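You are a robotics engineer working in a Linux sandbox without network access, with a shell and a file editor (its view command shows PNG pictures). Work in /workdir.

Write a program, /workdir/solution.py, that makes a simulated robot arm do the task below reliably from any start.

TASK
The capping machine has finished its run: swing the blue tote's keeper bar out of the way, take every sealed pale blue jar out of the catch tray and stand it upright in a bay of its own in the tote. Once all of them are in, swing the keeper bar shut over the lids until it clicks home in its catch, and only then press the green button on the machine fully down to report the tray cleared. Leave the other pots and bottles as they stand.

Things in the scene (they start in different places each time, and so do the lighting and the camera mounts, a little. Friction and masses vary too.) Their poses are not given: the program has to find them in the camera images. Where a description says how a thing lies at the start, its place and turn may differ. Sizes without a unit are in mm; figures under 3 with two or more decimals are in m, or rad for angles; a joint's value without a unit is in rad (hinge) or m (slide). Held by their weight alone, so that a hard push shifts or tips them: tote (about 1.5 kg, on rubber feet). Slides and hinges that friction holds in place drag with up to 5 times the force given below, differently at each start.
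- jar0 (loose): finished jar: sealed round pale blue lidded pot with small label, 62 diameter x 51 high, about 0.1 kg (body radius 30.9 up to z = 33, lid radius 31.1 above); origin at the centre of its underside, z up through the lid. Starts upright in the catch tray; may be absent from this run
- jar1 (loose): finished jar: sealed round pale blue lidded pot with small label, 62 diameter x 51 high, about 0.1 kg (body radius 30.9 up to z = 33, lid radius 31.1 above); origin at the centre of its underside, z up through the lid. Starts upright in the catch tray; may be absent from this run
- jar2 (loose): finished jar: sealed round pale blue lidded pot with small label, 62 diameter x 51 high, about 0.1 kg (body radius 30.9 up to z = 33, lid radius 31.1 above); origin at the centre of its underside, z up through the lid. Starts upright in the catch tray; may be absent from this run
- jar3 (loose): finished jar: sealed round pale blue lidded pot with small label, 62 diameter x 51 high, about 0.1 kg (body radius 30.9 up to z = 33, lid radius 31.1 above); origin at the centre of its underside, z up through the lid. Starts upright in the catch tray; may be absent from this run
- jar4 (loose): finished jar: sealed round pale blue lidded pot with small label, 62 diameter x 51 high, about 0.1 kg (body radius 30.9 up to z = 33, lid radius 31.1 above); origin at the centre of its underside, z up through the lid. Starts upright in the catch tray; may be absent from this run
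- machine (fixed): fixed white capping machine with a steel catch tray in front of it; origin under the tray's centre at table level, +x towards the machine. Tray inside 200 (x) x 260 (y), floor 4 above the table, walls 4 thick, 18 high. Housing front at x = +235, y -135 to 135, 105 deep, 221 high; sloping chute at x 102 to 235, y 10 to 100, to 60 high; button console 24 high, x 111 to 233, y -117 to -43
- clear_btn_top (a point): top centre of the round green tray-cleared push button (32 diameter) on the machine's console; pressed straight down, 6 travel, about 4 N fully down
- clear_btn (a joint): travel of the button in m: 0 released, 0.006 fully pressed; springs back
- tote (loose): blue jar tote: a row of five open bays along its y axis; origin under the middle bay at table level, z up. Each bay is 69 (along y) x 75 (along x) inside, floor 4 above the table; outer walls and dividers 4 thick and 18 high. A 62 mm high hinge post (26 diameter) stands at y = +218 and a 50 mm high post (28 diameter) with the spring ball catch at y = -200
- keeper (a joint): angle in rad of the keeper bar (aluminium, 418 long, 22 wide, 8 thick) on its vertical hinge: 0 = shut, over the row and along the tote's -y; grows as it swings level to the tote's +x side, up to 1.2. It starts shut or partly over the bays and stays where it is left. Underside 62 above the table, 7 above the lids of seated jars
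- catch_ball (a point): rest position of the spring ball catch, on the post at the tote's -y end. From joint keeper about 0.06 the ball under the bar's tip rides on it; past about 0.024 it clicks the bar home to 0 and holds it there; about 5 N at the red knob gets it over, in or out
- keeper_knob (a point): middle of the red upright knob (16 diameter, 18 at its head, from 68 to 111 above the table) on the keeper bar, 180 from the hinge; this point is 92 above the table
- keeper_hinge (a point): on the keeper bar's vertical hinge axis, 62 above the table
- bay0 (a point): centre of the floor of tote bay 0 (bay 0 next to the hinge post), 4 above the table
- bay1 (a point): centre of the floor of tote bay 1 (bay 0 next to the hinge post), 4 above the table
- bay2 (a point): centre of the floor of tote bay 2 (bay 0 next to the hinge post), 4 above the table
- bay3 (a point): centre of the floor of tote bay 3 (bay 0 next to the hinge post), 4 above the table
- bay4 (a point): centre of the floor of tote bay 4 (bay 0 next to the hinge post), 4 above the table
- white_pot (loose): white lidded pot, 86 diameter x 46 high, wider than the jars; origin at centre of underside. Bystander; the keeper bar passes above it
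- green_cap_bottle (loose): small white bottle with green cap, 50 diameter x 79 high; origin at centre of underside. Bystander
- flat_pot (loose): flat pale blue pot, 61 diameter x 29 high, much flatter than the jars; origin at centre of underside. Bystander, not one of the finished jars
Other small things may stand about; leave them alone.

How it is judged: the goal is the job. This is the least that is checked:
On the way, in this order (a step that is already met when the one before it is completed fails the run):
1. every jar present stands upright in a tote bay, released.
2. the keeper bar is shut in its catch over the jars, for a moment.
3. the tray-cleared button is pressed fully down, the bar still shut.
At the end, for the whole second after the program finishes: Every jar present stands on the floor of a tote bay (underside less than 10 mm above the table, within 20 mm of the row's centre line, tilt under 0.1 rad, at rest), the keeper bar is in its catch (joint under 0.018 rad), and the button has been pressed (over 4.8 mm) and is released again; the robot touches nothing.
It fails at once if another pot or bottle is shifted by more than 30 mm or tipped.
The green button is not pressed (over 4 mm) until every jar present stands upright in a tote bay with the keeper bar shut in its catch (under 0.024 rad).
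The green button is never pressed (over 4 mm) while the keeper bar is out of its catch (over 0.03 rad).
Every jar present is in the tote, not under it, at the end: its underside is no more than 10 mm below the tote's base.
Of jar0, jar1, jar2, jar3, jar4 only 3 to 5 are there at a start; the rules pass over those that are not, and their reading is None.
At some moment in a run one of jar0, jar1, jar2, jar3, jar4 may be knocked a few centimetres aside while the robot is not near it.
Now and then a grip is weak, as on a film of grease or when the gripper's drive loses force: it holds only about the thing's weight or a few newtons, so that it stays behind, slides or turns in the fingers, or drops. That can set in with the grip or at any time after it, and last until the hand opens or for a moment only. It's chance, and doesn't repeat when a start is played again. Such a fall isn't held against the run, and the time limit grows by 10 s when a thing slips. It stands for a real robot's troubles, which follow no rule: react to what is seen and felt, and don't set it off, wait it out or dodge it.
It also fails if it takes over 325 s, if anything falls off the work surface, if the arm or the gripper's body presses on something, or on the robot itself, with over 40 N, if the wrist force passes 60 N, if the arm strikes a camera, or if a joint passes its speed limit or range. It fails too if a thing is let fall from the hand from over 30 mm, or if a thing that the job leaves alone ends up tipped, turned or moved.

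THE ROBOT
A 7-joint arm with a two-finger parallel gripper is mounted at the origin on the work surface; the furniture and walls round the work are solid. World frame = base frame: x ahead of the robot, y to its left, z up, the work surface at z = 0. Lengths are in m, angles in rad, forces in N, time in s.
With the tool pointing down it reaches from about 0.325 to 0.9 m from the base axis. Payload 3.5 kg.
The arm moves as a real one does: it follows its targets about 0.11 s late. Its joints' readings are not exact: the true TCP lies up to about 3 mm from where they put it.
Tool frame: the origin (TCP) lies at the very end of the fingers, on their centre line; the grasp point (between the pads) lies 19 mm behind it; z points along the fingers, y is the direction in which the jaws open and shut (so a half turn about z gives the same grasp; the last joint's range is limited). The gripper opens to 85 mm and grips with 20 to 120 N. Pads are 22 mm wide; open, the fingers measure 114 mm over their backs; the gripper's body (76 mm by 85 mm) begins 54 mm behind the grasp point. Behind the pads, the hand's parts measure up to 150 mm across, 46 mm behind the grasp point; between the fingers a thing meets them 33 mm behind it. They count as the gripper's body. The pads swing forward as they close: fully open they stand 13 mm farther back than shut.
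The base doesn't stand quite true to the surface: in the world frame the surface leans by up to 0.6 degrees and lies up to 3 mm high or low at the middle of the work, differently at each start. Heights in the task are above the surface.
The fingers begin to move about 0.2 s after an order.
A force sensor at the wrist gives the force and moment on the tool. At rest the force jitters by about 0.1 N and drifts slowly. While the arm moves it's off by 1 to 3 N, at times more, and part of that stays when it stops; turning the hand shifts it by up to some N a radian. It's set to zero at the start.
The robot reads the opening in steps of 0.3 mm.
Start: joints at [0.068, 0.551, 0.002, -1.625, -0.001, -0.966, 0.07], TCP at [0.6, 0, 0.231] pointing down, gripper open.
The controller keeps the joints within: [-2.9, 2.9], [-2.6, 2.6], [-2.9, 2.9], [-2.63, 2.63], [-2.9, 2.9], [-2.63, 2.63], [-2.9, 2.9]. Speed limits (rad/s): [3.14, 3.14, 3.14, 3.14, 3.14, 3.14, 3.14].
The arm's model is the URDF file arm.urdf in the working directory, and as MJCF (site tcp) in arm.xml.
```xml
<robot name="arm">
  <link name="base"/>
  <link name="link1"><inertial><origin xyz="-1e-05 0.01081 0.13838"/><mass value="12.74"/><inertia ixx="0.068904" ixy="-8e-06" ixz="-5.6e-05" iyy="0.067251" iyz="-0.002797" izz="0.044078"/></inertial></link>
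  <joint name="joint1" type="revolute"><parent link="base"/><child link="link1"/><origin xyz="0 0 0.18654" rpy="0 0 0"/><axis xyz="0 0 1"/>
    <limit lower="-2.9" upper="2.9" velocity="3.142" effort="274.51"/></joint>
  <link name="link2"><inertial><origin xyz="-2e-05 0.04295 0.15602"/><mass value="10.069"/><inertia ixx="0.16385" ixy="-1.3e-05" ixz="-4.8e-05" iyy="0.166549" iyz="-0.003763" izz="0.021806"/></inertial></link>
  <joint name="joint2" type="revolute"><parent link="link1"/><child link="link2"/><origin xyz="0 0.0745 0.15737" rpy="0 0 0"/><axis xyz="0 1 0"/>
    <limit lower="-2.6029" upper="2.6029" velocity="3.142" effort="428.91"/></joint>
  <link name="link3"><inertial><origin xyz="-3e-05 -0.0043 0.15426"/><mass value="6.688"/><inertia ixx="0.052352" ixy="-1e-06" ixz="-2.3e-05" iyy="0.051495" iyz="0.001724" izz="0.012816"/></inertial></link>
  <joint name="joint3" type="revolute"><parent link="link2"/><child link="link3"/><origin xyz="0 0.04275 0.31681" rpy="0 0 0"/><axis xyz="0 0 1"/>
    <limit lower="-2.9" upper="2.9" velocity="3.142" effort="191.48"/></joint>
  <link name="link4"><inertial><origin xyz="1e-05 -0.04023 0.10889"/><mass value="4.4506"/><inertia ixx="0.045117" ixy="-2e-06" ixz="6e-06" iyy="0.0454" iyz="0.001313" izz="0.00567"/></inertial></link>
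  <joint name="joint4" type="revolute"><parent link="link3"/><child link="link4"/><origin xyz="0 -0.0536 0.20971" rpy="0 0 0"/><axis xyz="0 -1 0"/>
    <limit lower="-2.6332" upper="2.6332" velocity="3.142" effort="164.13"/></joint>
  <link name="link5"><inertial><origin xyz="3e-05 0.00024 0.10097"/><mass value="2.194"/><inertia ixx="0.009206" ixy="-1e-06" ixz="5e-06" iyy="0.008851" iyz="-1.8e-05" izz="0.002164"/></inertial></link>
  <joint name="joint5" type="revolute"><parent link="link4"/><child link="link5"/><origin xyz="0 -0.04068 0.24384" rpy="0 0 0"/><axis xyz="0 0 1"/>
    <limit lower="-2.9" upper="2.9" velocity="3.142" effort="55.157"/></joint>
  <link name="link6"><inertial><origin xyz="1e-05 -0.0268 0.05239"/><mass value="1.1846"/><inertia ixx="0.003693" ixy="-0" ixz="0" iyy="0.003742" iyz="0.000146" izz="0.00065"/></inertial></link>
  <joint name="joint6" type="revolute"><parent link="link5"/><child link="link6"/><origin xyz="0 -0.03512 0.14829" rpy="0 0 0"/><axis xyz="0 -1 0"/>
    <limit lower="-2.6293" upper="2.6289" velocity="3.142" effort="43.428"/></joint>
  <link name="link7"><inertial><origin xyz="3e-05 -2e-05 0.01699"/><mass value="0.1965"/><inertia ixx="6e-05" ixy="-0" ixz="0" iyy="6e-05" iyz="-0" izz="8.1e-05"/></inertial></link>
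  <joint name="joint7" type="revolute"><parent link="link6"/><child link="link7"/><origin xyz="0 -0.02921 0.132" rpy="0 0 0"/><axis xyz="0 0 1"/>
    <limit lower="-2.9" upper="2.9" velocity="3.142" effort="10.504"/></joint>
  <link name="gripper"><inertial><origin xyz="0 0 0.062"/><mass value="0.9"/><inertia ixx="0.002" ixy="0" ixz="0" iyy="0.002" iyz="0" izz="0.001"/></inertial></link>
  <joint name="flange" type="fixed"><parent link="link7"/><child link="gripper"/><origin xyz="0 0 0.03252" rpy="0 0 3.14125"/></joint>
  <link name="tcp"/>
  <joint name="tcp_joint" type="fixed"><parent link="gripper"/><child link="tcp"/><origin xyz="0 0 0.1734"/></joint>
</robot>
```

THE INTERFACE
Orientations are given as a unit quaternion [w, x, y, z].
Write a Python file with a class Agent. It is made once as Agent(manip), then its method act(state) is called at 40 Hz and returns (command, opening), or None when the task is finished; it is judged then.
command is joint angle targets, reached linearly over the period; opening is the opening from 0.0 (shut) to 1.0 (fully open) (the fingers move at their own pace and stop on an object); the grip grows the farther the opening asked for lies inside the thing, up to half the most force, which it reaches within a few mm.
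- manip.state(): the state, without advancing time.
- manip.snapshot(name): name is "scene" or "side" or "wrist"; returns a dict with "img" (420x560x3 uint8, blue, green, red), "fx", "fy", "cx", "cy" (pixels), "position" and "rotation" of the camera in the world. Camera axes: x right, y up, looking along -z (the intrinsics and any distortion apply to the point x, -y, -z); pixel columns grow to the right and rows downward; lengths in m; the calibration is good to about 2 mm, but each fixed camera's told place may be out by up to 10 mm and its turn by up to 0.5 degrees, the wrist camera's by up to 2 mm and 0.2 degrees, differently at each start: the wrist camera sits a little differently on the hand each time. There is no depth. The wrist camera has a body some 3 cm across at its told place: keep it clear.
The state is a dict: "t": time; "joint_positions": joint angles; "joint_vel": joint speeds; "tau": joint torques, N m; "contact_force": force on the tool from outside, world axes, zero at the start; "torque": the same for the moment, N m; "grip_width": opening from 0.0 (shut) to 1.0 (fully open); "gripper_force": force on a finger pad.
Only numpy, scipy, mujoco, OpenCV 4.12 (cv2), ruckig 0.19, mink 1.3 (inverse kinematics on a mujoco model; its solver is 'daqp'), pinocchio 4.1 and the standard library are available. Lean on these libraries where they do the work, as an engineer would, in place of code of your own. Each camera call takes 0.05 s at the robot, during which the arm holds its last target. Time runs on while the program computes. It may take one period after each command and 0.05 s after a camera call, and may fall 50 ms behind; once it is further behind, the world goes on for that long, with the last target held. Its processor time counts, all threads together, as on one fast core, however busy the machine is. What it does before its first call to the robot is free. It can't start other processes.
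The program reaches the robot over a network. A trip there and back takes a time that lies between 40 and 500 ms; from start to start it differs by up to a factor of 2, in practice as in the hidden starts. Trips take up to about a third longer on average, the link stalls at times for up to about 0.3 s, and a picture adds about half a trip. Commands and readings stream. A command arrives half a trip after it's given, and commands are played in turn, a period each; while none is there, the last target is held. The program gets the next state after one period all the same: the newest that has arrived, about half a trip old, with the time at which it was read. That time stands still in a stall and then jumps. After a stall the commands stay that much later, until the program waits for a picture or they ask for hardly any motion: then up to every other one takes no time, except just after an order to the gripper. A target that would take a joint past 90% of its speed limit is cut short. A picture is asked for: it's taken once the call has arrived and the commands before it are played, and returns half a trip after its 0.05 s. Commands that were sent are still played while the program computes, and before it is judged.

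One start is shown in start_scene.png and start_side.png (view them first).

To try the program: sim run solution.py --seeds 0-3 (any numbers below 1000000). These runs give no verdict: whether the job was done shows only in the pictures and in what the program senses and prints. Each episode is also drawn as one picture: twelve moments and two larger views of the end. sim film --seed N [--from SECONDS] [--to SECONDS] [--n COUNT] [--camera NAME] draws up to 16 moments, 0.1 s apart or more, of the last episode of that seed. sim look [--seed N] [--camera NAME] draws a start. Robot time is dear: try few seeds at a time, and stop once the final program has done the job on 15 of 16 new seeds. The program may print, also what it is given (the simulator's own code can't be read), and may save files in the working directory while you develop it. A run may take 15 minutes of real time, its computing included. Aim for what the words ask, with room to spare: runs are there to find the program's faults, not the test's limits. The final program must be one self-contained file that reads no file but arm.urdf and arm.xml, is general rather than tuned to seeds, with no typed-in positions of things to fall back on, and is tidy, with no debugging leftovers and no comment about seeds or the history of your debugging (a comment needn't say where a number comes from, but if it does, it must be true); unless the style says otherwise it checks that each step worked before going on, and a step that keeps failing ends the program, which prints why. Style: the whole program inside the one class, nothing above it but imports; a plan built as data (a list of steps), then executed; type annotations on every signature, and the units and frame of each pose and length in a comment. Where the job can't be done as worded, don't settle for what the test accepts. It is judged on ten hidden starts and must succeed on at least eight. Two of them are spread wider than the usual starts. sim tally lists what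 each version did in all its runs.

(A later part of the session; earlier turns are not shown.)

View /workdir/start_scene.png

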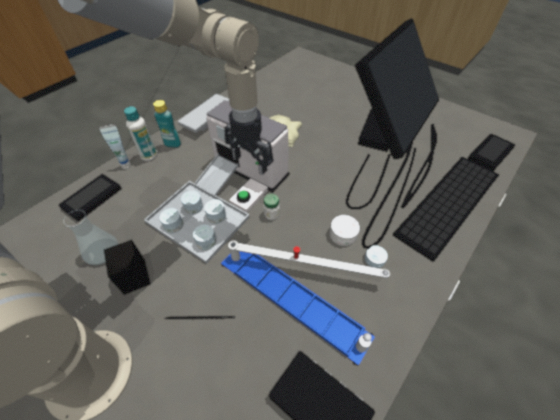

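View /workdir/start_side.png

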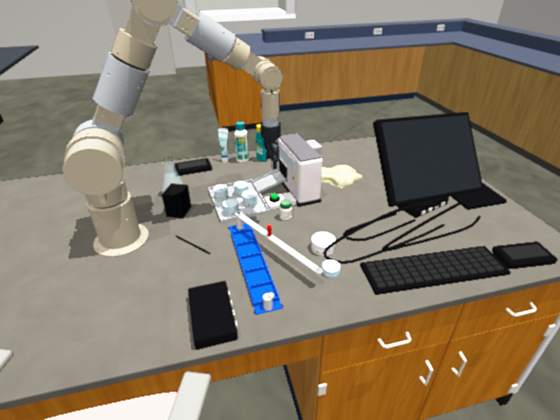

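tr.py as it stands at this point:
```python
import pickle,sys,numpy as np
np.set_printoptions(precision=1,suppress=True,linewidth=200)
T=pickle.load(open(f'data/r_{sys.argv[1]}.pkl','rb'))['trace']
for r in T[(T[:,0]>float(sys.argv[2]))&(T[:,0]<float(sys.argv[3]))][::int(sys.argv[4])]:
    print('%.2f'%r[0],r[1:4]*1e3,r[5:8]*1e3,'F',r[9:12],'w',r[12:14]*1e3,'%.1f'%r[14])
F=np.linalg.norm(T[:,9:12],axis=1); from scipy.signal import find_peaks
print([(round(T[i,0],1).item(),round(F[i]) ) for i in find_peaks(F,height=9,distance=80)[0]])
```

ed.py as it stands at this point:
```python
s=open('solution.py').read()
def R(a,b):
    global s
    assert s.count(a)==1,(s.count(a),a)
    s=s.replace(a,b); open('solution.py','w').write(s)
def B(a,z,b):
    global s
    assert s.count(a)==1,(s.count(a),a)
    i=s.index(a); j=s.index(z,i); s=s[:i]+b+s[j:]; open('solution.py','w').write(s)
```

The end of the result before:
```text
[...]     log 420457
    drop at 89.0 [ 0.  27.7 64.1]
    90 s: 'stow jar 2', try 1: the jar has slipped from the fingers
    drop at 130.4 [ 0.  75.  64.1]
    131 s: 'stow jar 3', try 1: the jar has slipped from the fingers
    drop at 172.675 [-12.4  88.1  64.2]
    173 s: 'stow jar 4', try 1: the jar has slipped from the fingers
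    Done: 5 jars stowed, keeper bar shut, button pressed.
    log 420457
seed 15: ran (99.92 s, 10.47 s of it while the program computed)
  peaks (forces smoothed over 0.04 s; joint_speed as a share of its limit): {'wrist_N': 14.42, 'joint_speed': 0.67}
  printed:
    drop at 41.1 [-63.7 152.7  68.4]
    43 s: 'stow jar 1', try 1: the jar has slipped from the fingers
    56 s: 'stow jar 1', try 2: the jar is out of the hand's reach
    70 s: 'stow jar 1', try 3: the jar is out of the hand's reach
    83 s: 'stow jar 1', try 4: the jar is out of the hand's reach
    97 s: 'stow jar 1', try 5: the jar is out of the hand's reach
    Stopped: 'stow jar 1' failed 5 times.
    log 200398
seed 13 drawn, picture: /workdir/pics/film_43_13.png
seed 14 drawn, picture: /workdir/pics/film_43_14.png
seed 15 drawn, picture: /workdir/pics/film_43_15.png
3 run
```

```bash
cd /workdir; python3 tr.py 420457 36.9 38.3 1; grep -v -e _find_knob -e _is_jar -e KEEPER data/r_420457.log | awk '($1>32&&$1<60)' | cut -c1-130 | grep -v _fit_jar;  grep -v -e _find_knob -e _is_jar -e KEEPER data/r_200398.log | awk '($1>44&&$1<57)' | cut -c1-130; grep " _pick " data/r_420457.log
```

```text
36.92 [477.8 156.4  26.4] [477.9 156.4  26.4] F [-0.1  0.1 -0.1] w [68.5 78.1] 0.0
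36.95 [477.8 156.4  26.4] [477.8 156.4  26.4] F [-0.   0.2 -0.2] w [67.8 77.4] 0.0
36.98 [477.8 156.4  26.4] [477.8 156.4  26.4] F [-0.   0.3 -0.3] w [67.2 76.7] 0.0
37.00 [477.8 156.4  26.4] [477.8 156.4  26.4] F [-0.   0.3 -0.3] w [66.5 76. ] 0.0
37.02 [477.8 156.4  26.4] [477.8 156.4  26.4] F [ 0.1  0.4 -0.3] w [65.8 75. ] 0.0
37.05 [477.8 156.4  26.4] [477.8 156.4  26.4] F [ 0.1  0.4 -0.3] w [65.1 74.3] 0.0
37.08 [477.8 156.4  26.4] [477.8 156.4  26.4] F [ 0.1  0.5 -0.3] w [64.4 73.7] 0.0
37.09 [477.8 156.4  26.4] [477.8 156.4  26.4] F [ 0.2  0.2 -0.2] w [63.7 73.3] 0.0
37.12 [477.8 156.4  26.4] [477.8 156.4  26.4] F [ 0.2  0.2 -0.2] w [63.  72.3] 0.0
37.15 [477.8 156.4  26.4] [477.8 156.4  26.4] F [ 0.2  0.3 -0.2] w [62.4 71.6] 0.0
37.17 [477.8 156.4  26.4] [477.8 156.4  26.4] F [-0.   0.2 -0.2] w [61.7 71.3] 0.0
37.20 [477.8 156.4  26.4] [477.8 156.4  26.4] F [ 0.   0.2 -0.2] w [61.  70.3] 0.0
37.23 [477.8 156.4  26.4] [477.8 156.4  26.4] F [ 0.1  0.3 -0.2] w [60.3 69.6] 0.0
37.25 [477.8 156.4  26.4] [477.8 156.4  26.4] F [-0.   0.3 -0.3] w [59.6 68.9] 0.0
37.27 [477.8 156.4  26.4] [477.8 156.4  26.4] F [ 0.1  0.3 -0.2] w [58.9 68.2] 0.0
37.30 [477.8 156.4  26.4] [477.8 156.4  26.4] F [ 0.1  0.3 -0.1] w [58.2 67.5] 0.0
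37.33 [477.8 156.4  26.4] [477.8 156.4  26.4] F [ 0.1  0.2 -0.2] w [57.5 66.9] 0.0
37.35 [477.8 156.4  26.4] [477.8 156.4  26.4] F [ 0.1  0.3 -0.2] w [56.9 66.2] 0.0
37.38 [477.8 156.4  26.4] [477.8 156.4  26.4] F [ 0.2  0.1 -0.2] w [56.2 65.5] 0.0
37.40 [477.8 156.4  26.4] [477.8 156.4  26.4] F [ 0.2  0.4 -0. ] w [55.5 64.8] 0.1
37.42 [477.8 156.4  26.4] [477.8 156.4  26.4] F [-0.2  1.   0.5] w [54.8 64.1] 0.4
37.44 [477.8 156.4  26.4] [477.8 156.4  26.4] F [-0.   0.5 -0.2] w [54.1 63.8] 0.0
37.48 [477.8 156.4  26.4] [477.8 156.4  26.4] F [-0.1  0.9  0.8] w [53.4 62.8] 0.5
37.50 [477.8 156.4  26.4] [477.8 156.4  26.4] F [-0.1  0.9  0.9] w [52.7 62.1] 0.6
37.52 [477.8 156.4  26.4] [477.8 156.4  26.5] F [-1.8  1.8 13.5] w [52.1 61.4] 10.0
37.54 [477.8 156.4  26.4] [477.9 156.4  26.7] F [-1.8 -0.7  1.8] w [51.4 61.4] 16.4
37.58 [477.8 156.4  26.4] [478.1 156.4  26.8] F [-1.2  1.5 16.4] w [50.7 60.8] 44.7
37.59 [477.8 156.4  26.4] [478.1 156.4  26.9] F [-1.5  0.   7. ] w [50.  60.4] 50.5
37.62 [477.8 156.4  26.4] [478.1 156.4  27. ] F [-1.7  1.6 12.7] w [50.  60.4] 62.7
37.65 [477.8 156.4  26.4] [478.1 156.4  27. ] F [-2.4  1.3 13.3] w [50.  60.4] 62.9
37.67 [477.8 156.4  26.4] [478.1 156.4  27. ] F [-2.4  1.7 14.8] w [50.  60.4] 63.2
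37.69 [477.8 156.4  26.4] [478.1 156.4  27. ] F [-2.   1.8 12.9] w [50.  60.4] 63.2
37.72 [477.8 156.4  26.4] [478.1 156.4  27. ] F [-2.   1.6 13.4] w [50.  60.4] 63.1
37.75 [477.8 156.4  26.4] [478.1 156.4  27. ] F [-2.2  1.5 14.2] w [50.  60.4] 63.1
37.77 [477.8 156.4  26.4] [478.1 156.4  27. ] F [-2.1  1.7 13.2] w [50.  60.4] 63.1
37.80 [477.8 156.4  26.4] [478.2 156.4  26.8] F [-0.3  1.1  6.5] w [50.  60.1] 66.7
37.83 [477.8 156.4  26.4] [478.2 156.4  26.6] F [-0.7  1.   6.7] w [50.  60.1] 67.1
37.85 [477.8 156.4  26.4] [478.2 156.4  26.5] F [ 0.7  0.4 -0.9] w [50.  60.4] 52.2
37.88 [477.8 156.4  26.4] [477.9 156.3  26.5] F [ 0.4 -0.4 -0.8] w [50.  61.1] 22.0
37.90 [477.8 156.4  26.4] [477.7 156.2  26.4] F [ 0.1 -0.3  0.1] w [50.  61.4] 11.5
37.92 [477.8 156.4  26.4] [477.8 156.2  26.4] F [ 0.1 -0.2 -0.4] w [50.  61.4] 9.1
37.95 [477.8 156.4  26.4] [477.9 156.3  26.4] F [ 0.6  0.2 -0.6] w [50.  61.4] 8.7
37.97 [477.8 156.4  26.4] [477.8 156.3  26.4] F [ 0.4  0.  -0.6] w [50.  61.4] 8.3
38.00 [477.8 156.4  26.4] [477.8 156.3  26.4] F [ 0.2  0.2 -0.4] w [50.  61.4] 8.0
38.02 [477.8 156.4  26.4] [477.8 156.3  26.4] F [ 0.3  0.2 -0.2] w [50.  61.4] 8.0
38.05 [477.8 156.4  26.4] [477.8 156.3  26.4] F [ 0.2  0.1 -0.2] w [50.  61.4] 8.0
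38.08 [477.8 156.4  26.4] [477.8 156.3  26.4] F [ 0.4  0.2 -0.5] w [50.  61.4] 8.0
38.10 [477.8 156.4  26.4] [477.8 156.3  26.4] F [ 0.2  0.2 -0.4] w [50.  61.4] 8.0
38.12 [477.8 156.4  26.4] [477.8 156.3  26.4] F [ 0.3  0.2 -0.2] w [50.  61.4] 8.0
38.15 [477.8 156.4  26.4] [477.8 156.3  26.4] F [ 0.3  0.2 -0.3] w [50.  61.4] 8.0
38.17 [477.8 156.4  26.5] [477.8 156.3  26.4] F [ 0.2  0.3 -0.3] w [50.  61.4] 8.0
38.20 [477.8 156.4  26.7] [477.8 156.3  26.4] F [ 0.2  0.2 -0.4] w [50.  61.4] 8.0
38.23 [477.8 156.4  27.3] [477.8 156.3  26.4] F [ 0.2  0.1 -0.3] w [50.  61.4] 8.0
38.25 [477.8 156.4  28.1] [477.8 156.3  26.4] F [ 0.3  0.3 -0.4] w [50.  61.4] 8.0
38.27 [477.8 156.4  29.4] [477.8 156.3  26.4] F [ 0.1  0.3 -0.4] w [50.  61.4] 8.0
38.29 [477.8 156.4  31.2] [477.8 156.3  26.4] F [ 0.1  0.1 -0.4] w [50.  61.4] 8.0
[(38.4, 47), (41.1, 31), (59.6, 19), (71.1, 11), (82.8, 13), (108.7, 13), (116.5, 14), (125.8, 14), (149.8, 12), (158.1, 17), (168.2, 14), (191.4, 9), (201.5, 19)]
  33.6 _pick #15 1 [476.6 156.1   4.4   0.    0.    0. ] d [ 0.1 -0.4  0. ] sup 0.82 cpu 0.03
  33.6 _find_jars #15 1 [476.6 156.1   4.4   0.    0.    0. ] d [0.2 0.6 0. ] sup 0.83 cpu 0.04
  33.6 _find_jars #15 1 [584.8 167.1   4.4   0.    0.    0. ] d [0.8 2.2 0. ] sup 0.78 cpu 0.03
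  33.6 _find_jars #15 1 [524.6 243.2   4.4   0.    0.    0. ] d [-0.2 -0.9  0. ] sup 1.00 cpu 0.03
  33.6 YAW 0.92 gap 0.0360
  40.8 FEEL above lowest 13.8 F [-2.5  1.9 12. ] took 1.7
  44.1 _measure_tote #16 1 [ 477.2 -306.6    0.8   28.7   -0.5   -1.9] d [ 0.  -0.1  0. ] sup 0.96 cpu 0.06
  50.8 YAW 0.92 gap 0.0355
  50.8 YAW 2.45 gap 0.0285
  50.8 YAW -1.47 gap 0.0339
  50.8 YAW -0.28 gap 0.0215
  50.8 YAW 0.74 gap 0.0253
  50.8 YAW 0.92 gap 0.0355
  55.2 _pick #21 1 [478.4 155.6   3.9   0.    0.    0. ] d [-0.2 -0.6  0. ] sup 0.76 cpu 0.05
  55.2 _find_jars #21 1 [478.5 155.7   4.4   0.    0.    0. ] d [-1.9 -0.2  0. ] sup 0.76 cpu 0.06
  55.2 _find_jars #21 1 [584.7 167.1   4.4   0.    0.    0. ] d [0.7 2.1 0. ] sup 0.86 cpu 0.06
  55.2 _find_jars #21 1 [524.6 243.1   4.4   0.    0.    0. ] d [-0.3 -1.   0. ] sup 1.00 cpu 0.04
  55.2 YAW 1.01 gap 0.0309
  46.4 _measure_tote #16 1 [ 459.8 -282.    -4.5  -29.4   -0.4    7.4] d [-0.  -0.1  0. ] sup 0.91 cpu 0.06
  52.9 _fit_jar #20 5 [582.4  91.1   2.4   0.    0.    0. ] d [-0.4  0.5  0. ] sup 0.79 cpu 0.11
  52.9 _fit_jar #20 5 [583.   91.4   3.9   0.  -21.3  16.1] d [0.2 0.8 1.5] sup 0.83 cpu 0.17
  52.9 _fit_jar #20 5 [553.9 227.3   3.4   0.    0.    0. ] d [-0.9 -0.1  0. ] sup 0.88 cpu 0.07
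  52.9 _fit_jar #20 5 [554.1 227.8   3.8   0.   -6.1  17.1] d [-0.7  0.4  0.4] sup 0.88 cpu 0.12
  52.9 _fit_jar #20 5 [ 401.3 -135.3   -3.4    0.     0.     0. ] d [5.2 0.7 0. ] sup 0.28 cpu 0.19
  52.9 _fit_jar #20 5 [ 409.7 -137.8   10.2    0.  -410.7    4. ] d [13.6 -1.8 13.6] sup 0.95 cpu 0.20
  52.9 YAW 2.15 gap 0.0207
  52.9 YAW -1.86 gap 0.0446
  52.9 YAW -2.75 gap 0.0424
  52.9 YAW -2.75 gap 0.0424
  56.4 _pick #21 1 [ 410.2 -138.3   10.2    0.  -410.7    4. ] d [ 0.5 -0.5  0. ] sup 0.95 cpu 0.04
  56.4 _fit_jar #21 7 [ 410.  -138.2   10.2    0.  -410.7    4. ] d [-0.2  0.1  0. ] sup 0.92 cpu 0.17
  56.4 _fit_jar #21 7 [ 409.9 -138.5   11.7    0.  -411.2    0.4] d [-0.3 -0.2  1.5] sup 0.95 cpu 0.25
  56.4 YAW -2.75 gap 0.0422
  33.6 _pick #15 1 [476.6 156.1   4.4   0.    0.    0. ] d [ 0.1 -0.4  0. ] sup 0.82 cpu 0.03
  55.2 _pick #21 1 [478.4 155.6   3.9   0.    0.    0. ] d [-0.2 -0.6  0. ] sup 0.76 cpu 0.05
  78.9 _pick #24 1 [584.6 168.2   4.4   0.    0.    0. ] d [0.3 0.7 0. ] sup 0.87 cpu 0.04
 104.1 _pick #30 1 [ 477.5 -322.3   16.4    0.   -35.8 -300.1] d [ 0.3 -0.3  0. ] sup 0.89 cpu 0.04
 121.8 _pick #33 1 [523.8 244.2   4.4   0.    0.    0. ] d [-0.7  1.   0. ] sup 0.96 cpu 0.06
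 144.9 _pick #39 1 [ 477.3 -263.1   19.4    0.   -30.5 -412.9] d [0.3 0.4 0. ] sup 0.87 cpu 0.05
 164.3 _pick #42 1 [471.  317.    4.4   0.    0.    0. ] d [-0.2  2.   0. ] sup 0.94 cpu 0.06
 187.3 _pick #49 1 [546.8 347.4   4.4   0.    0.    0. ] d [-0.6  2.3  0. ] sup 0.98 cpu 0.04
```

```bash
cd /workdir; python3 - <<'E'
from ed import *
B("        # The hand comes down along","    def _grasp(",'''        # As far as it can, the hand leans with the jar, which is then upright when the hand is.
        lid = self._place(jar, (0.0, 0.0, 0.04))  # m, world
        axis = self._place(jar, (0.0, 0.0, 1.0)) - jar[:3]
        for lean in np.linspace((-axis[1], axis[0]), (0.0, 0.0), 6):  # rad, world
            fingers = self._tool_axes(yaw, lean)[:, 2]
            grip = np.r_[lid + (0.04 - self.GRIP_HEIGHT) * fingers, yaw]  # m, rad, world
            if self._can_reach(grip, lean):
                yield from self._grasp(grip, lean)
                return
        raise self.StepFailed("the jar is out of the hand's reach")

''')
R("TURN_SPEEDS = (1.5, 0.5, 0.5)","TURN_SPEEDS = (1.2, 0.35, 0.35)")
R("JOINT_SPEED = 2.2","JOINT_SPEED = 2.0")
import pickle,numpy as np
T=pickle.load(open('data/r_420457.pkl','rb'))['trace']; _,i=np.unique(T[:,0],return_index=True); T=T[i]
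w=np.abs(np.diff(np.unwrap(T[:,8]))/np.diff(T[:,0])); k=np.argsort(-w)[:5]; print(T[k,0],w[k])
E
cat solution.py devtail.py droptail.py > dev2.py; sim run dev2.py --seeds 15
```

```text
[54.0667 17.9667 17.8417 54.5417 54.4667] [1.50666441 1.50664512 1.50660727 1.50654886 1.50646849]
seed 15: ran (202.74 s, 11.29 s of it while the program computed)
  peaks (forces smoothed over 0.04 s; joint_speed as a share of its limit): {'wrist_N': 17.96, 'joint_speed': 0.57}
  printed:
    drop at 44.5417 [ 0.  73.3 69. ]
    46 s: 'stow jar 1', try 1: the jar has slipped from the fingers
    drop at 92.3417 [ 0.  33.8 69.3]
    93 s: 'stow jar 2', try 1: the jar has slipped from the fingers
    drop at 131.3583 [-35.4 120.7  68.7]
    133 s: 'stow jar 3', try 1: the jar has slipped from the fingers
    172 s: 'stow jar 3', try 2: a jar lay on its side and was put back in the tray
    Done: 3 jars stowed, keeper bar shut, button pressed.
    log 200398
seed 15 drawn, picture: /workdir/pics/film_44_15.png
1 run
```

```bash
cd /workdir; md5sum solution.py; sim run solution.py --seeds 2001-2008
```

```text
e3c20314068cdc406731052c2c219ae8  solution.py
seed 2001: ran (157.16 s, 5.44 s of it while the program computed)
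  peaks (forces smoothed over 0.04 s; joint_speed as a share of its limit): {'wrist_N': 24.62, 'joint_speed': 0.55}
  printed:
    Done: 4 jars stowed, keeper bar shut, button pressed.
seed 2002: ran (155.82 s, 6.39 s of it while the program computed)
  peaks (forces smoothed over 0.04 s; joint_speed as a share of its limit): {'wrist_N': 25.94, 'joint_speed': 0.6}
  printed:
    63 s: 'stow jar 2', try 1: the jar has slipped from the fingers
    Done: 3 jars stowed, keeper bar shut, button pressed.
seed 2003: ran (170.92 s, 5.65 s of it while the program computed)
  peaks (forces smoothed over 0.04 s; joint_speed as a share of its limit): {'wrist_N': 26.32, 'joint_speed': 0.59}
  printed:
    Done: 5 jars stowed, keeper bar shut, button pressed.
seed 2004: ran (197.72 s, 8.36 s of it while the program computed)
  peaks (forces smoothed over 0.04 s; joint_speed as a share of its limit): {'wrist_N': 25.81, 'joint_speed': 0.52}
  printed:
    103 s: 'stow jar 4', try 1: the jar has slipped from the fingers
    Done: 5 jars stowed, keeper bar shut, button pressed.
seed 2005: ran (130.39 s, 3.8 s of it while the program computed)
  peaks (forces smoothed over 0.04 s; joint_speed as a share of its limit): {'wrist_N': 25.39, 'joint_speed': 0.57}
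  printed:
    Done: 3 jars stowed, keeper bar shut, button pressed.
seed 2006: ran (151.34 s, 5.75 s of it while the program computed)
  peaks (forces smoothed over 0.04 s; joint_speed as a share of its limit): {'wrist_N': 25.58, 'joint_speed': 0.54}
  printed:
    Done: 4 jars stowed, keeper bar shut, button pressed.
seed 2007: ran (144.67 s, 4.21 s of it while the program computed)
  peaks (forces smoothed over 0.04 s; joint_speed as a share of its limit): {'wrist_N': 26.24, 'joint_speed': 0.6}
  printed:
    Done: 3 jars stowed, keeper bar shut, button pressed.
seed 2008: ran (139.94 s, 4.48 s of it while the program computed)
  peaks (forces smoothed over 0.04 s; joint_speed as a share of its limit): {'wrist_N': 24.52, 'joint_speed': 0.57}
  printed:
    Done: 3 jars stowed, keeper bar shut, button pressed.
seed 2001 drawn, picture: /workdir/pics/film_52_2001.png
seed 2002 drawn, picture: /workdir/pics/film_52_2002.png
seed 2003 drawn, picture: /workdir/pics/film_52_2003.png
seed 2004 drawn, picture: /workdir/pics/film_52_2004.png
seed 2005 drawn, picture: /workdir/pics/film_52_2005.png
seed 2006 drawn, picture: /workdir/pics/film_52_2006.png
seed 2007 drawn, picture: /workdir/pics/film_52_2007.png
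seed 2008 drawn, picture: /workdir/pics/film_52_2008.png
8 run
```

```bash
cd /workdir; sim run solution.py --seeds 2009-2016 | grep -v drawn; python3 -c "
import cv2,glob,numpy as np
for k,r in enumerate((range(2001,2009),range(2009,2017))):
    T=[]
    for s in r:
        f=cv2.imread(glob.glob(f'pics/film_*_{s}.png')[0])
        side=cv2.resize(f[800:1050,770:1030],(468,450),interpolation=cv2.INTER_CUBIC)
        a=np.vstack([cv2.resize(f[y+55:y+215,x+40:x+260],(310,225),interpolation=cv2.INTER_CUBIC) for x,y in ((0,0),(900,450))])
        T.append(cv2.putText(np.hstack([a,side]),str(s),(320,25),0,.8,(0,255,255),2))
    cv2.imwrite(f'm{k}.png',np.vstack([np.hstack(T[i:i+2]) for i in range(0,8,2)]))"
```

View /workdir/m0.png

View /workdir/m1.png

```text
seed 2009: ran (152.28 s, 5.84 s of it while the program computed)
  peaks (forces smoothed over 0.04 s; joint_speed as a share of its limit): {'wrist_N': 24.55, 'joint_speed': 0.56}
  printed:
    80 s: 'stow jar 3', try 1: the jar has slipped from the fingers
    Done: 3 jars stowed, keeper bar shut, button pressed.
seed 2010: ran (49.75 s, 2.11 s of it while the program computed)
  peaks (forces smoothed over 0.04 s; joint_speed as a share of its limit): {'wrist_N': 4.73, 'joint_speed': 0.49}
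  printed:
    31 s: 'open the keeper bar', try 1: no red knob in sight
    39 s: 'open the keeper bar', try 2: no red knob in sight
    47 s: 'open the keeper bar', try 3: no red knob in sight
    Stopped: 'open the keeper bar' failed 3 times.
seed 2011: ran (158.18 s, 4.39 s of it while the program computed)
  peaks (forces smoothed over 0.04 s; joint_speed as a share of its limit): {'wrist_N': 25.63, 'joint_speed': 0.59}
  printed:
    Done: 4 jars stowed, keeper bar shut, button pressed.
seed 2012: ran (197.77 s, 9.02 s of it while the program computed)
  peaks (forces smoothed over 0.04 s; joint_speed as a share of its limit): {'wrist_N': 25.3, 'joint_speed': 0.57}
  printed:
    87 s: 'stow jar 3', try 1: the jar has slipped from the fingers
    127 s: 'stow jar 4', try 1: the jar has slipped from the fingers
    Done: 4 jars stowed, keeper bar shut, button pressed.
seed 2013: ran (178.86 s, 7.39 s of it while the program computed)
  peaks (forces smoothed over 0.04 s; joint_speed as a share of its limit): {'wrist_N': 26.39, 'joint_speed': 0.64}
  printed:
    40 s: 'stow jar 1', try 1: the jar has slipped from the fingers
    Done: 4 jars stowed, keeper bar shut, button pressed.
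seed 2014: ran (168.77 s, 5.39 s of it while the program computed)
  peaks (forces smoothed over 0.04 s; joint_speed as a share of its limit): {'wrist_N': 32.1, 'joint_speed': 0.57}
  printed:
    Done: 5 jars stowed, keeper bar shut, button pressed.
seed 2015: ran (199.46 s, 6.93 s of it while the program computed)
  peaks (forces smoothed over 0.04 s; joint_speed as a share of its limit): {'wrist_N': 24.14, 'joint_speed': 0.58}
  printed:
    129 s: 'stow jar 5', try 1: the jar has slipped from the fingers
    Done: 5 jars stowed, keeper bar shut, button pressed.
seed 2016: ran (129.08 s, 3.98 s of it while the program computed)
  peaks (forces smoothed over 0.04 s; joint_speed as a share of its limit): {'wrist_N': 24.85, 'joint_speed': 0.55}
  printed:
    Done: 3 jars stowed, keeper bar shut, button pressed.
8 run
```

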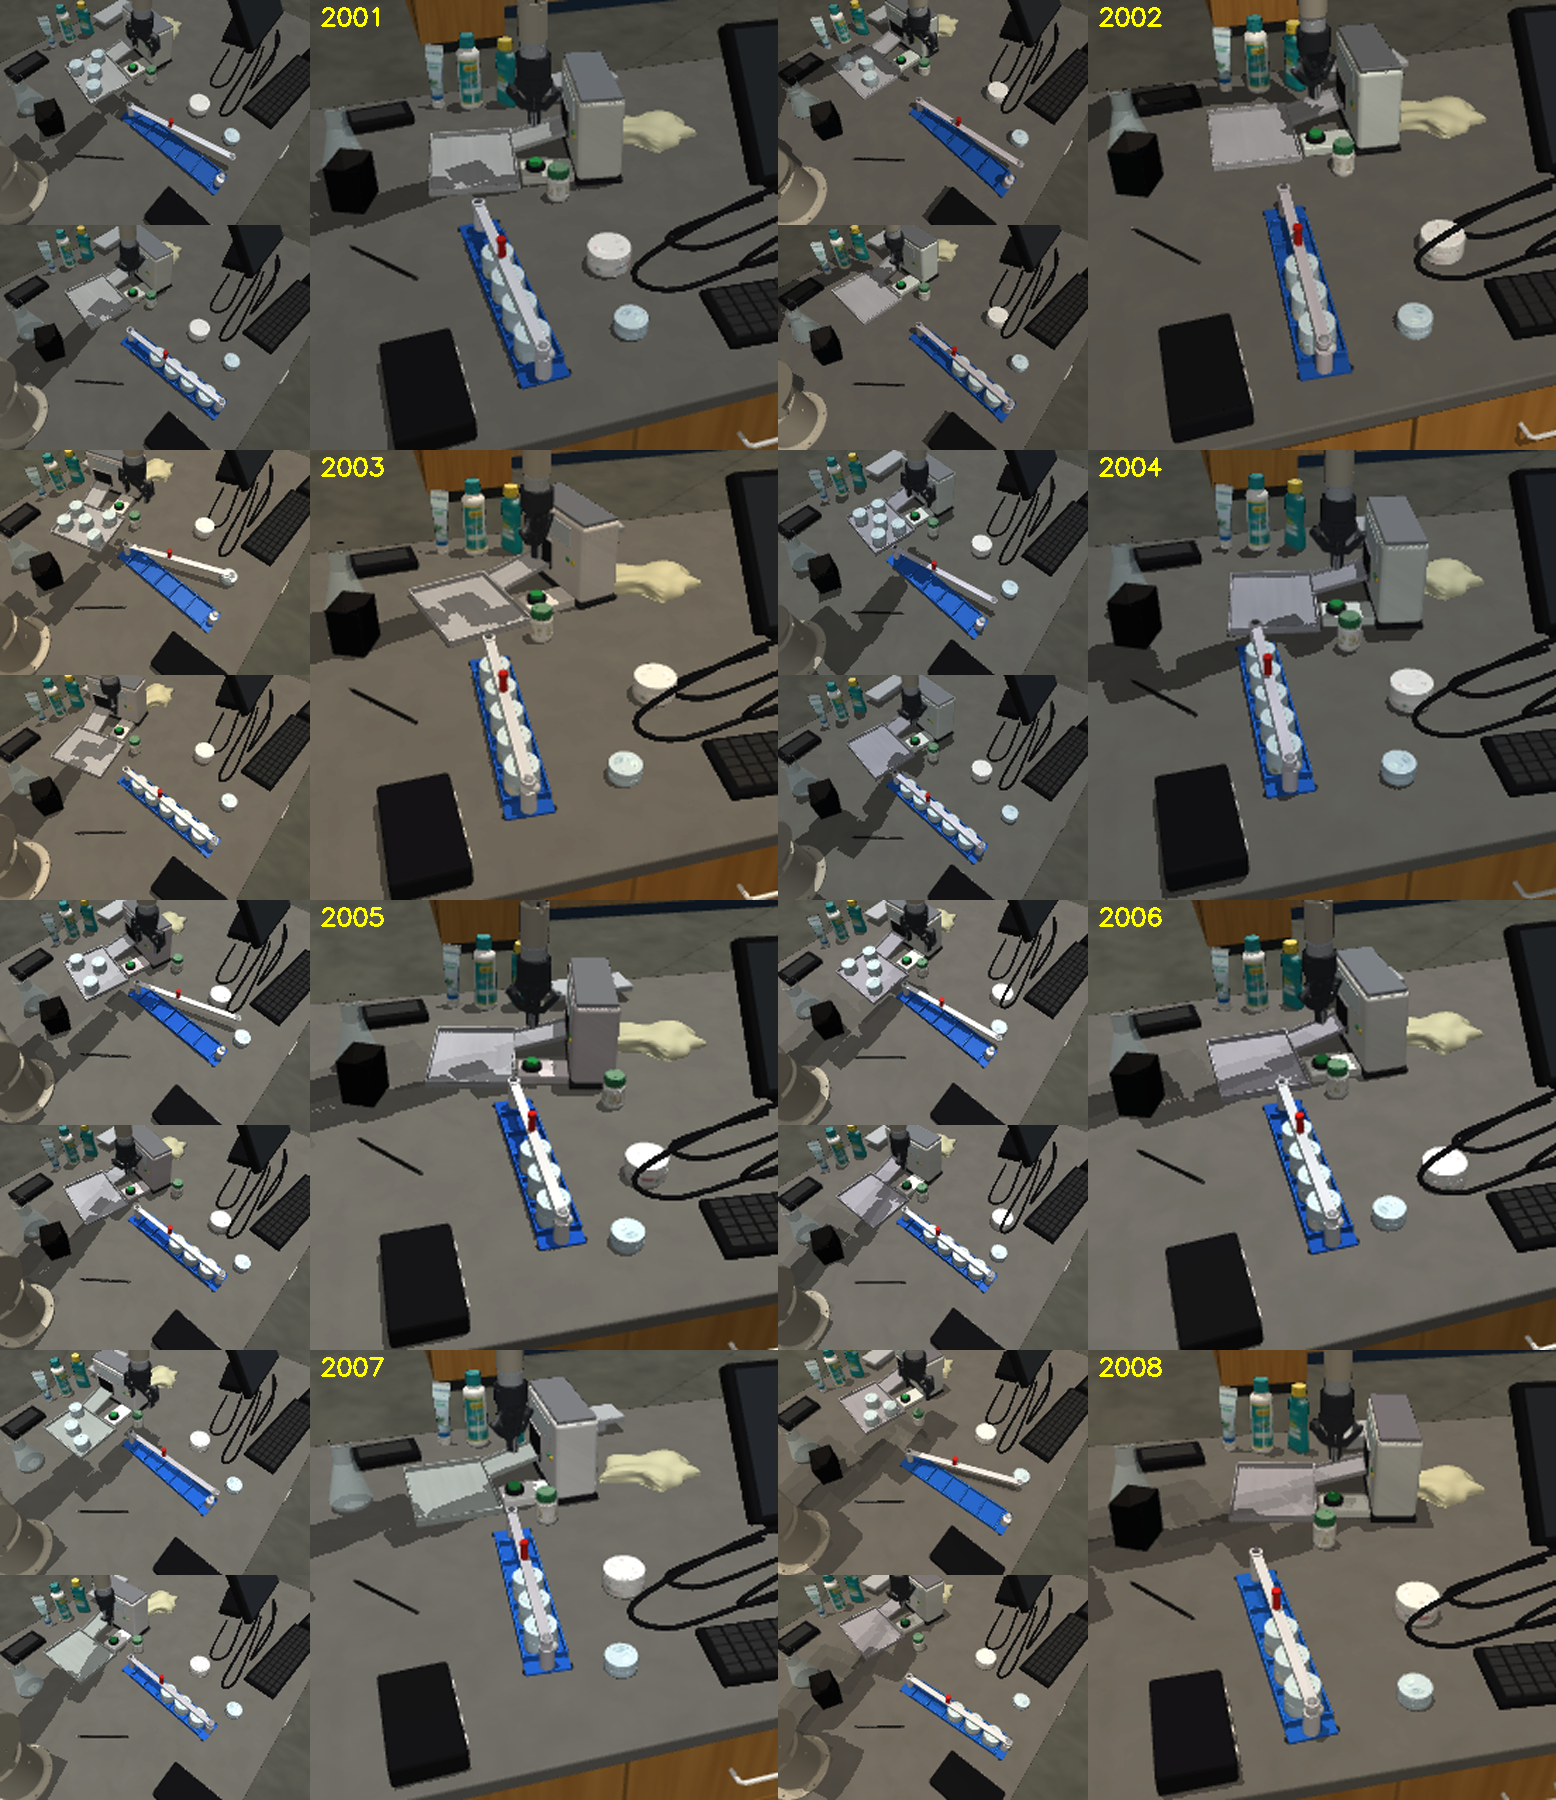

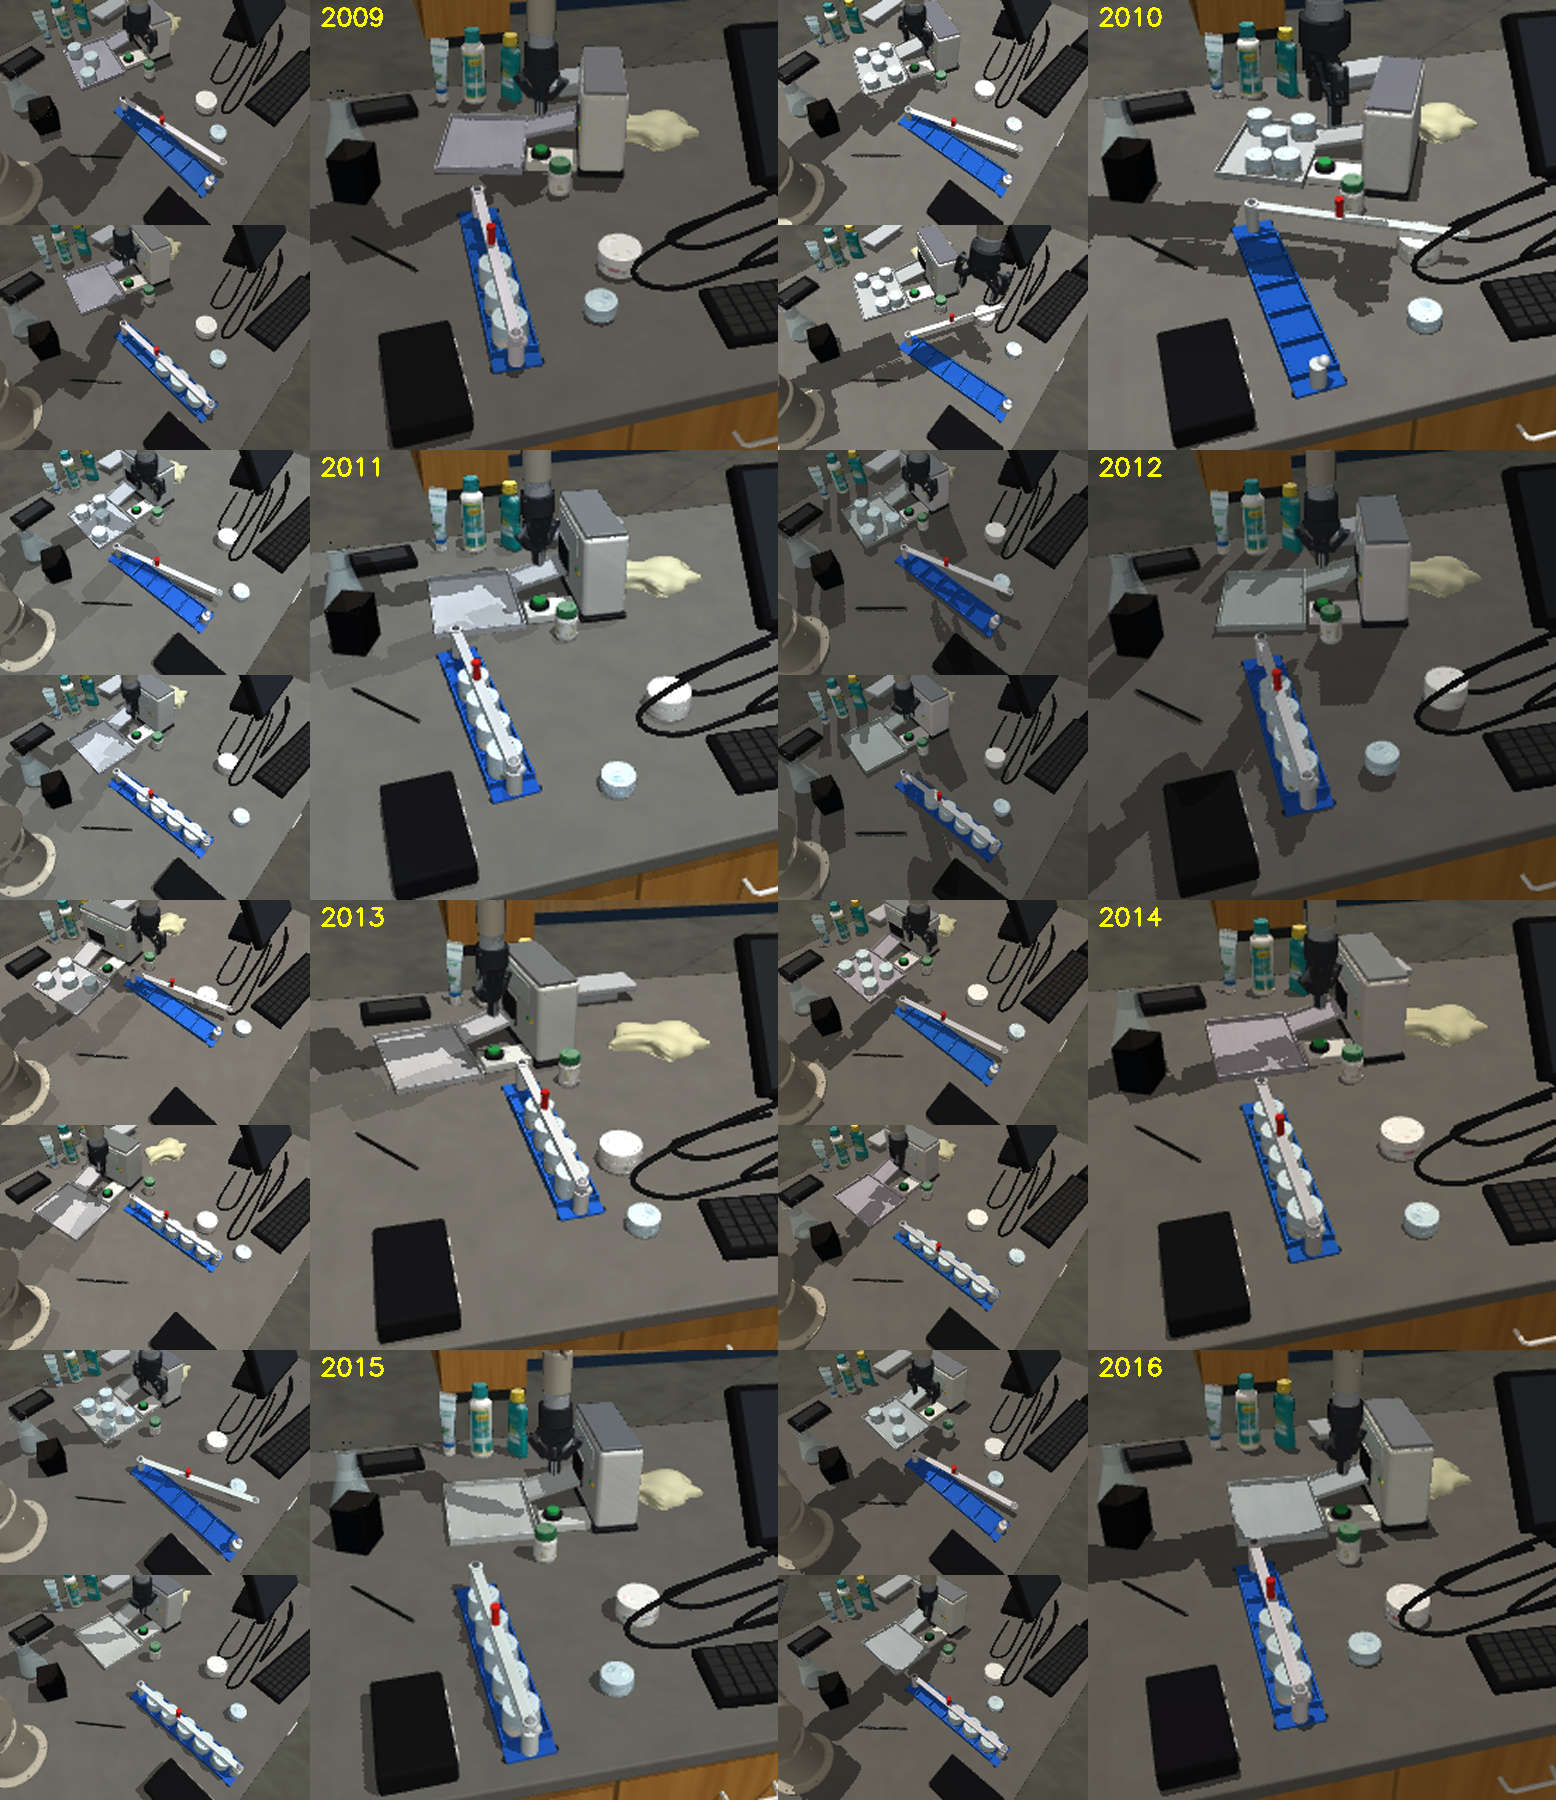

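```bash
cd /workdir; p=$(sim film --seed 2010 --from 30.5 --to 31 --n 2 --camera wrist | sed 's/picture: //'); cp $p m.png; python3 - <<'E'
import cv2,numpy as np,ast
b,g,r=cv2.split(cv2.GaussianBlur(cv2.imread('m.png').astype(np.float32),(0,0),.7)); t=(r-g)/(r+g+30)/.1
print(t.shape,np.percentile(t[t>1.5],[10,50,90]))
T=ast.parse(open('solution.py').read()); print({type(n).__name__ for n in T.body})
print([f.name for f in ast.walk(T) if isinstance(f,ast.FunctionDef) and (f.returns is None or any(a.annotation is None and a.arg!='self' for a in f.args.args))])
E
grep -n -i -e seed -e debug -e pickle solution.py; md5sum solution.py; sim tally | tail -6
```

View /workdir/m.png

```text
(450, 1200) [3.46678998 5.6924026  6.44444275]
{'ImportFrom', 'Import', 'ClassDef'}
[]
e3c20314068cdc406731052c2c219ae8  solution.py
version 12, dev2.py: 3 runs, on seeds 12-14; peak wrist force 21 N, highest fall 49 mm, largest shift of a thing to be left alone 0 mm
version 13, dev2.py: 2 runs, on seeds 12-13; peak wrist force 58 N, highest fall 50 mm, largest shift of a thing to be left alone 0 mm
version 14, solution.py: 4 runs, on seeds 1001-1004; peak wrist force 27 N, highest fall 1 mm, largest shift of a thing to be left alone 0 mm
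version 15, dev2.py: 3 runs, on seeds 13-15; peak wrist force 30 N, highest fall 22 mm, largest shift of a thing to be left alone 0 mm
version 16, dev2.py: 1 runs, on seeds 15; peak wrist force 18 N, highest fall 18 mm, largest shift of a thing to be left alone 0 mm
version 17, solution.py as it stands: 16 runs, on seeds 2001-2016; peak wrist force 32 N, highest fall 0 mm, largest shift of a thing to be left alone 0 mm
```

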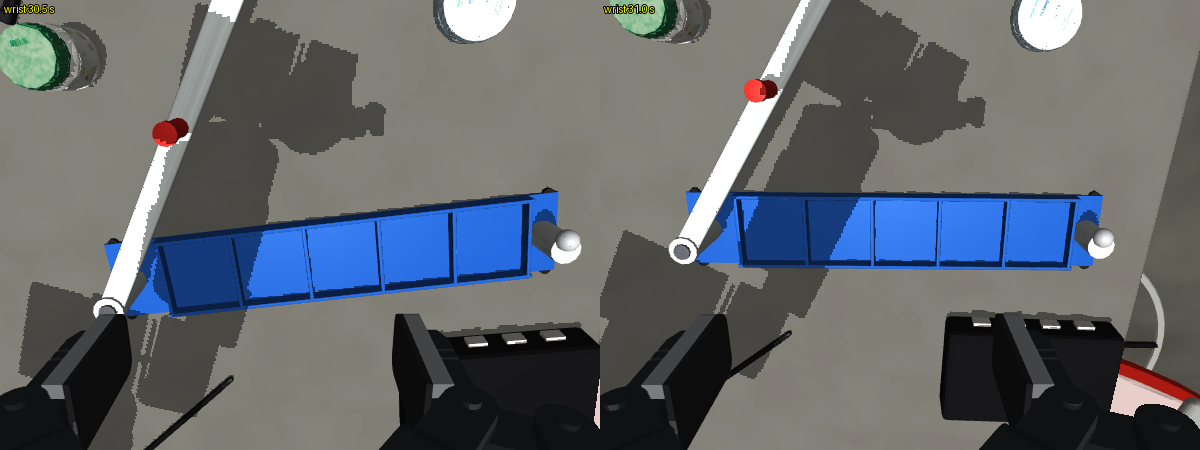

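```bash
cd /workdir; p=$(sim film --seed 2010 --from 31.3 --to 31.7 --n 2 --camera wrist | sed 's/picture: //'); python3 - $p <<'E'
import cv2,numpy as np,sys
im=cv2.imread(sys.argv[1]); c=im[60:120,120:210]
b,g,r=cv2.split(cv2.GaussianBlur(c.astype(np.float32),(0,0),.7)); t=(r-g)/(r+g+30)/.1
np.set_printoptions(precision=1,suppress=True,linewidth=200); print(t[28,18:62:2],c[28,35])
cv2.imwrite('m.png',cv2.resize(c,None,fx=6,fy=6))
E
```

View /workdir/m.png

```text
[ 0.1  0.1  0.2  4.8  5.9  5.7  5.5  5.3  5.2  5.   4.8  5.3  5.7  5.7  5.4  5.4  5.4  5.4  5.4  2.6 -0.1 -0.1] [ 66  73 255]
```

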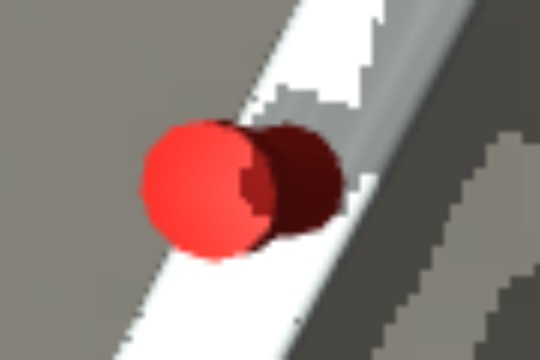

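```bash
cd /workdir && md5sum solution.py && wc -l solution.py && sim tally | tail -30
```

```text
e3c20314068cdc406731052c2c219ae8  solution.py
1223 solution.py
versions 1-5: 10 runs
version 6, dev2.py: 1 runs, on seeds 3; peak wrist force 28 N, highest fall 1 mm, largest shift of a thing to be left alone 0 mm
version 7, dev.py: 4 runs, on seeds 4-7; peak wrist force 30 N, highest fall 3 mm, largest shift of a thing to be left alone 0 mm
version 8, dev2.py: 3 runs, on seeds 8-10; peak wrist force 45 N, highest fall 53 mm, largest shift of a thing to be left alone 0 mm
version 9, dev2.py: 6 runs, on seeds 9,22,24,42,51,56; peak wrist force 4 N, highest fall 0 mm, largest shift of a thing to be left alone 0 mm
version 10, dev.py: 4 runs, on seeds 11,24,51,54; peak wrist force 28 N, highest fall 1 mm, largest shift of a thing to be left alone 0 mm
version 11, dev2.py: 3 runs, on seeds 12-14; peak wrist force 23 N, highest fall 45 mm, largest shift of a thing to be left alone 0 mm
version 12, dev2.py: 3 runs, on seeds 12-14; peak wrist force 21 N, highest fall 49 mm, largest shift of a thing to be left alone 0 mm
version 13, dev2.py: 2 runs, on seeds 12-13; peak wrist force 58 N, highest fall 50 mm, largest shift of a thing to be left alone 0 mm
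version 14, solution.py: 4 runs, on seeds 1001-1004; peak wrist force 27 N, highest fall 1 mm, largest shift of a thing to be left alone 0 mm
version 15, dev2.py: 3 runs, on seeds 13-15; peak wrist force 30 N, highest fall 22 mm, largest shift of a thing to be left alone 0 mm
version 16, dev2.py: 1 runs, on seeds 15; peak wrist force 18 N, highest fall 18 mm, largest shift of a thing to be left alone 0 mm
version 17, solution.py as it stands: 16 runs, on seeds 2001-2016; peak wrist force 32 N, highest fall 0 mm, largest shift of a thing to be left alone 0 mm
```

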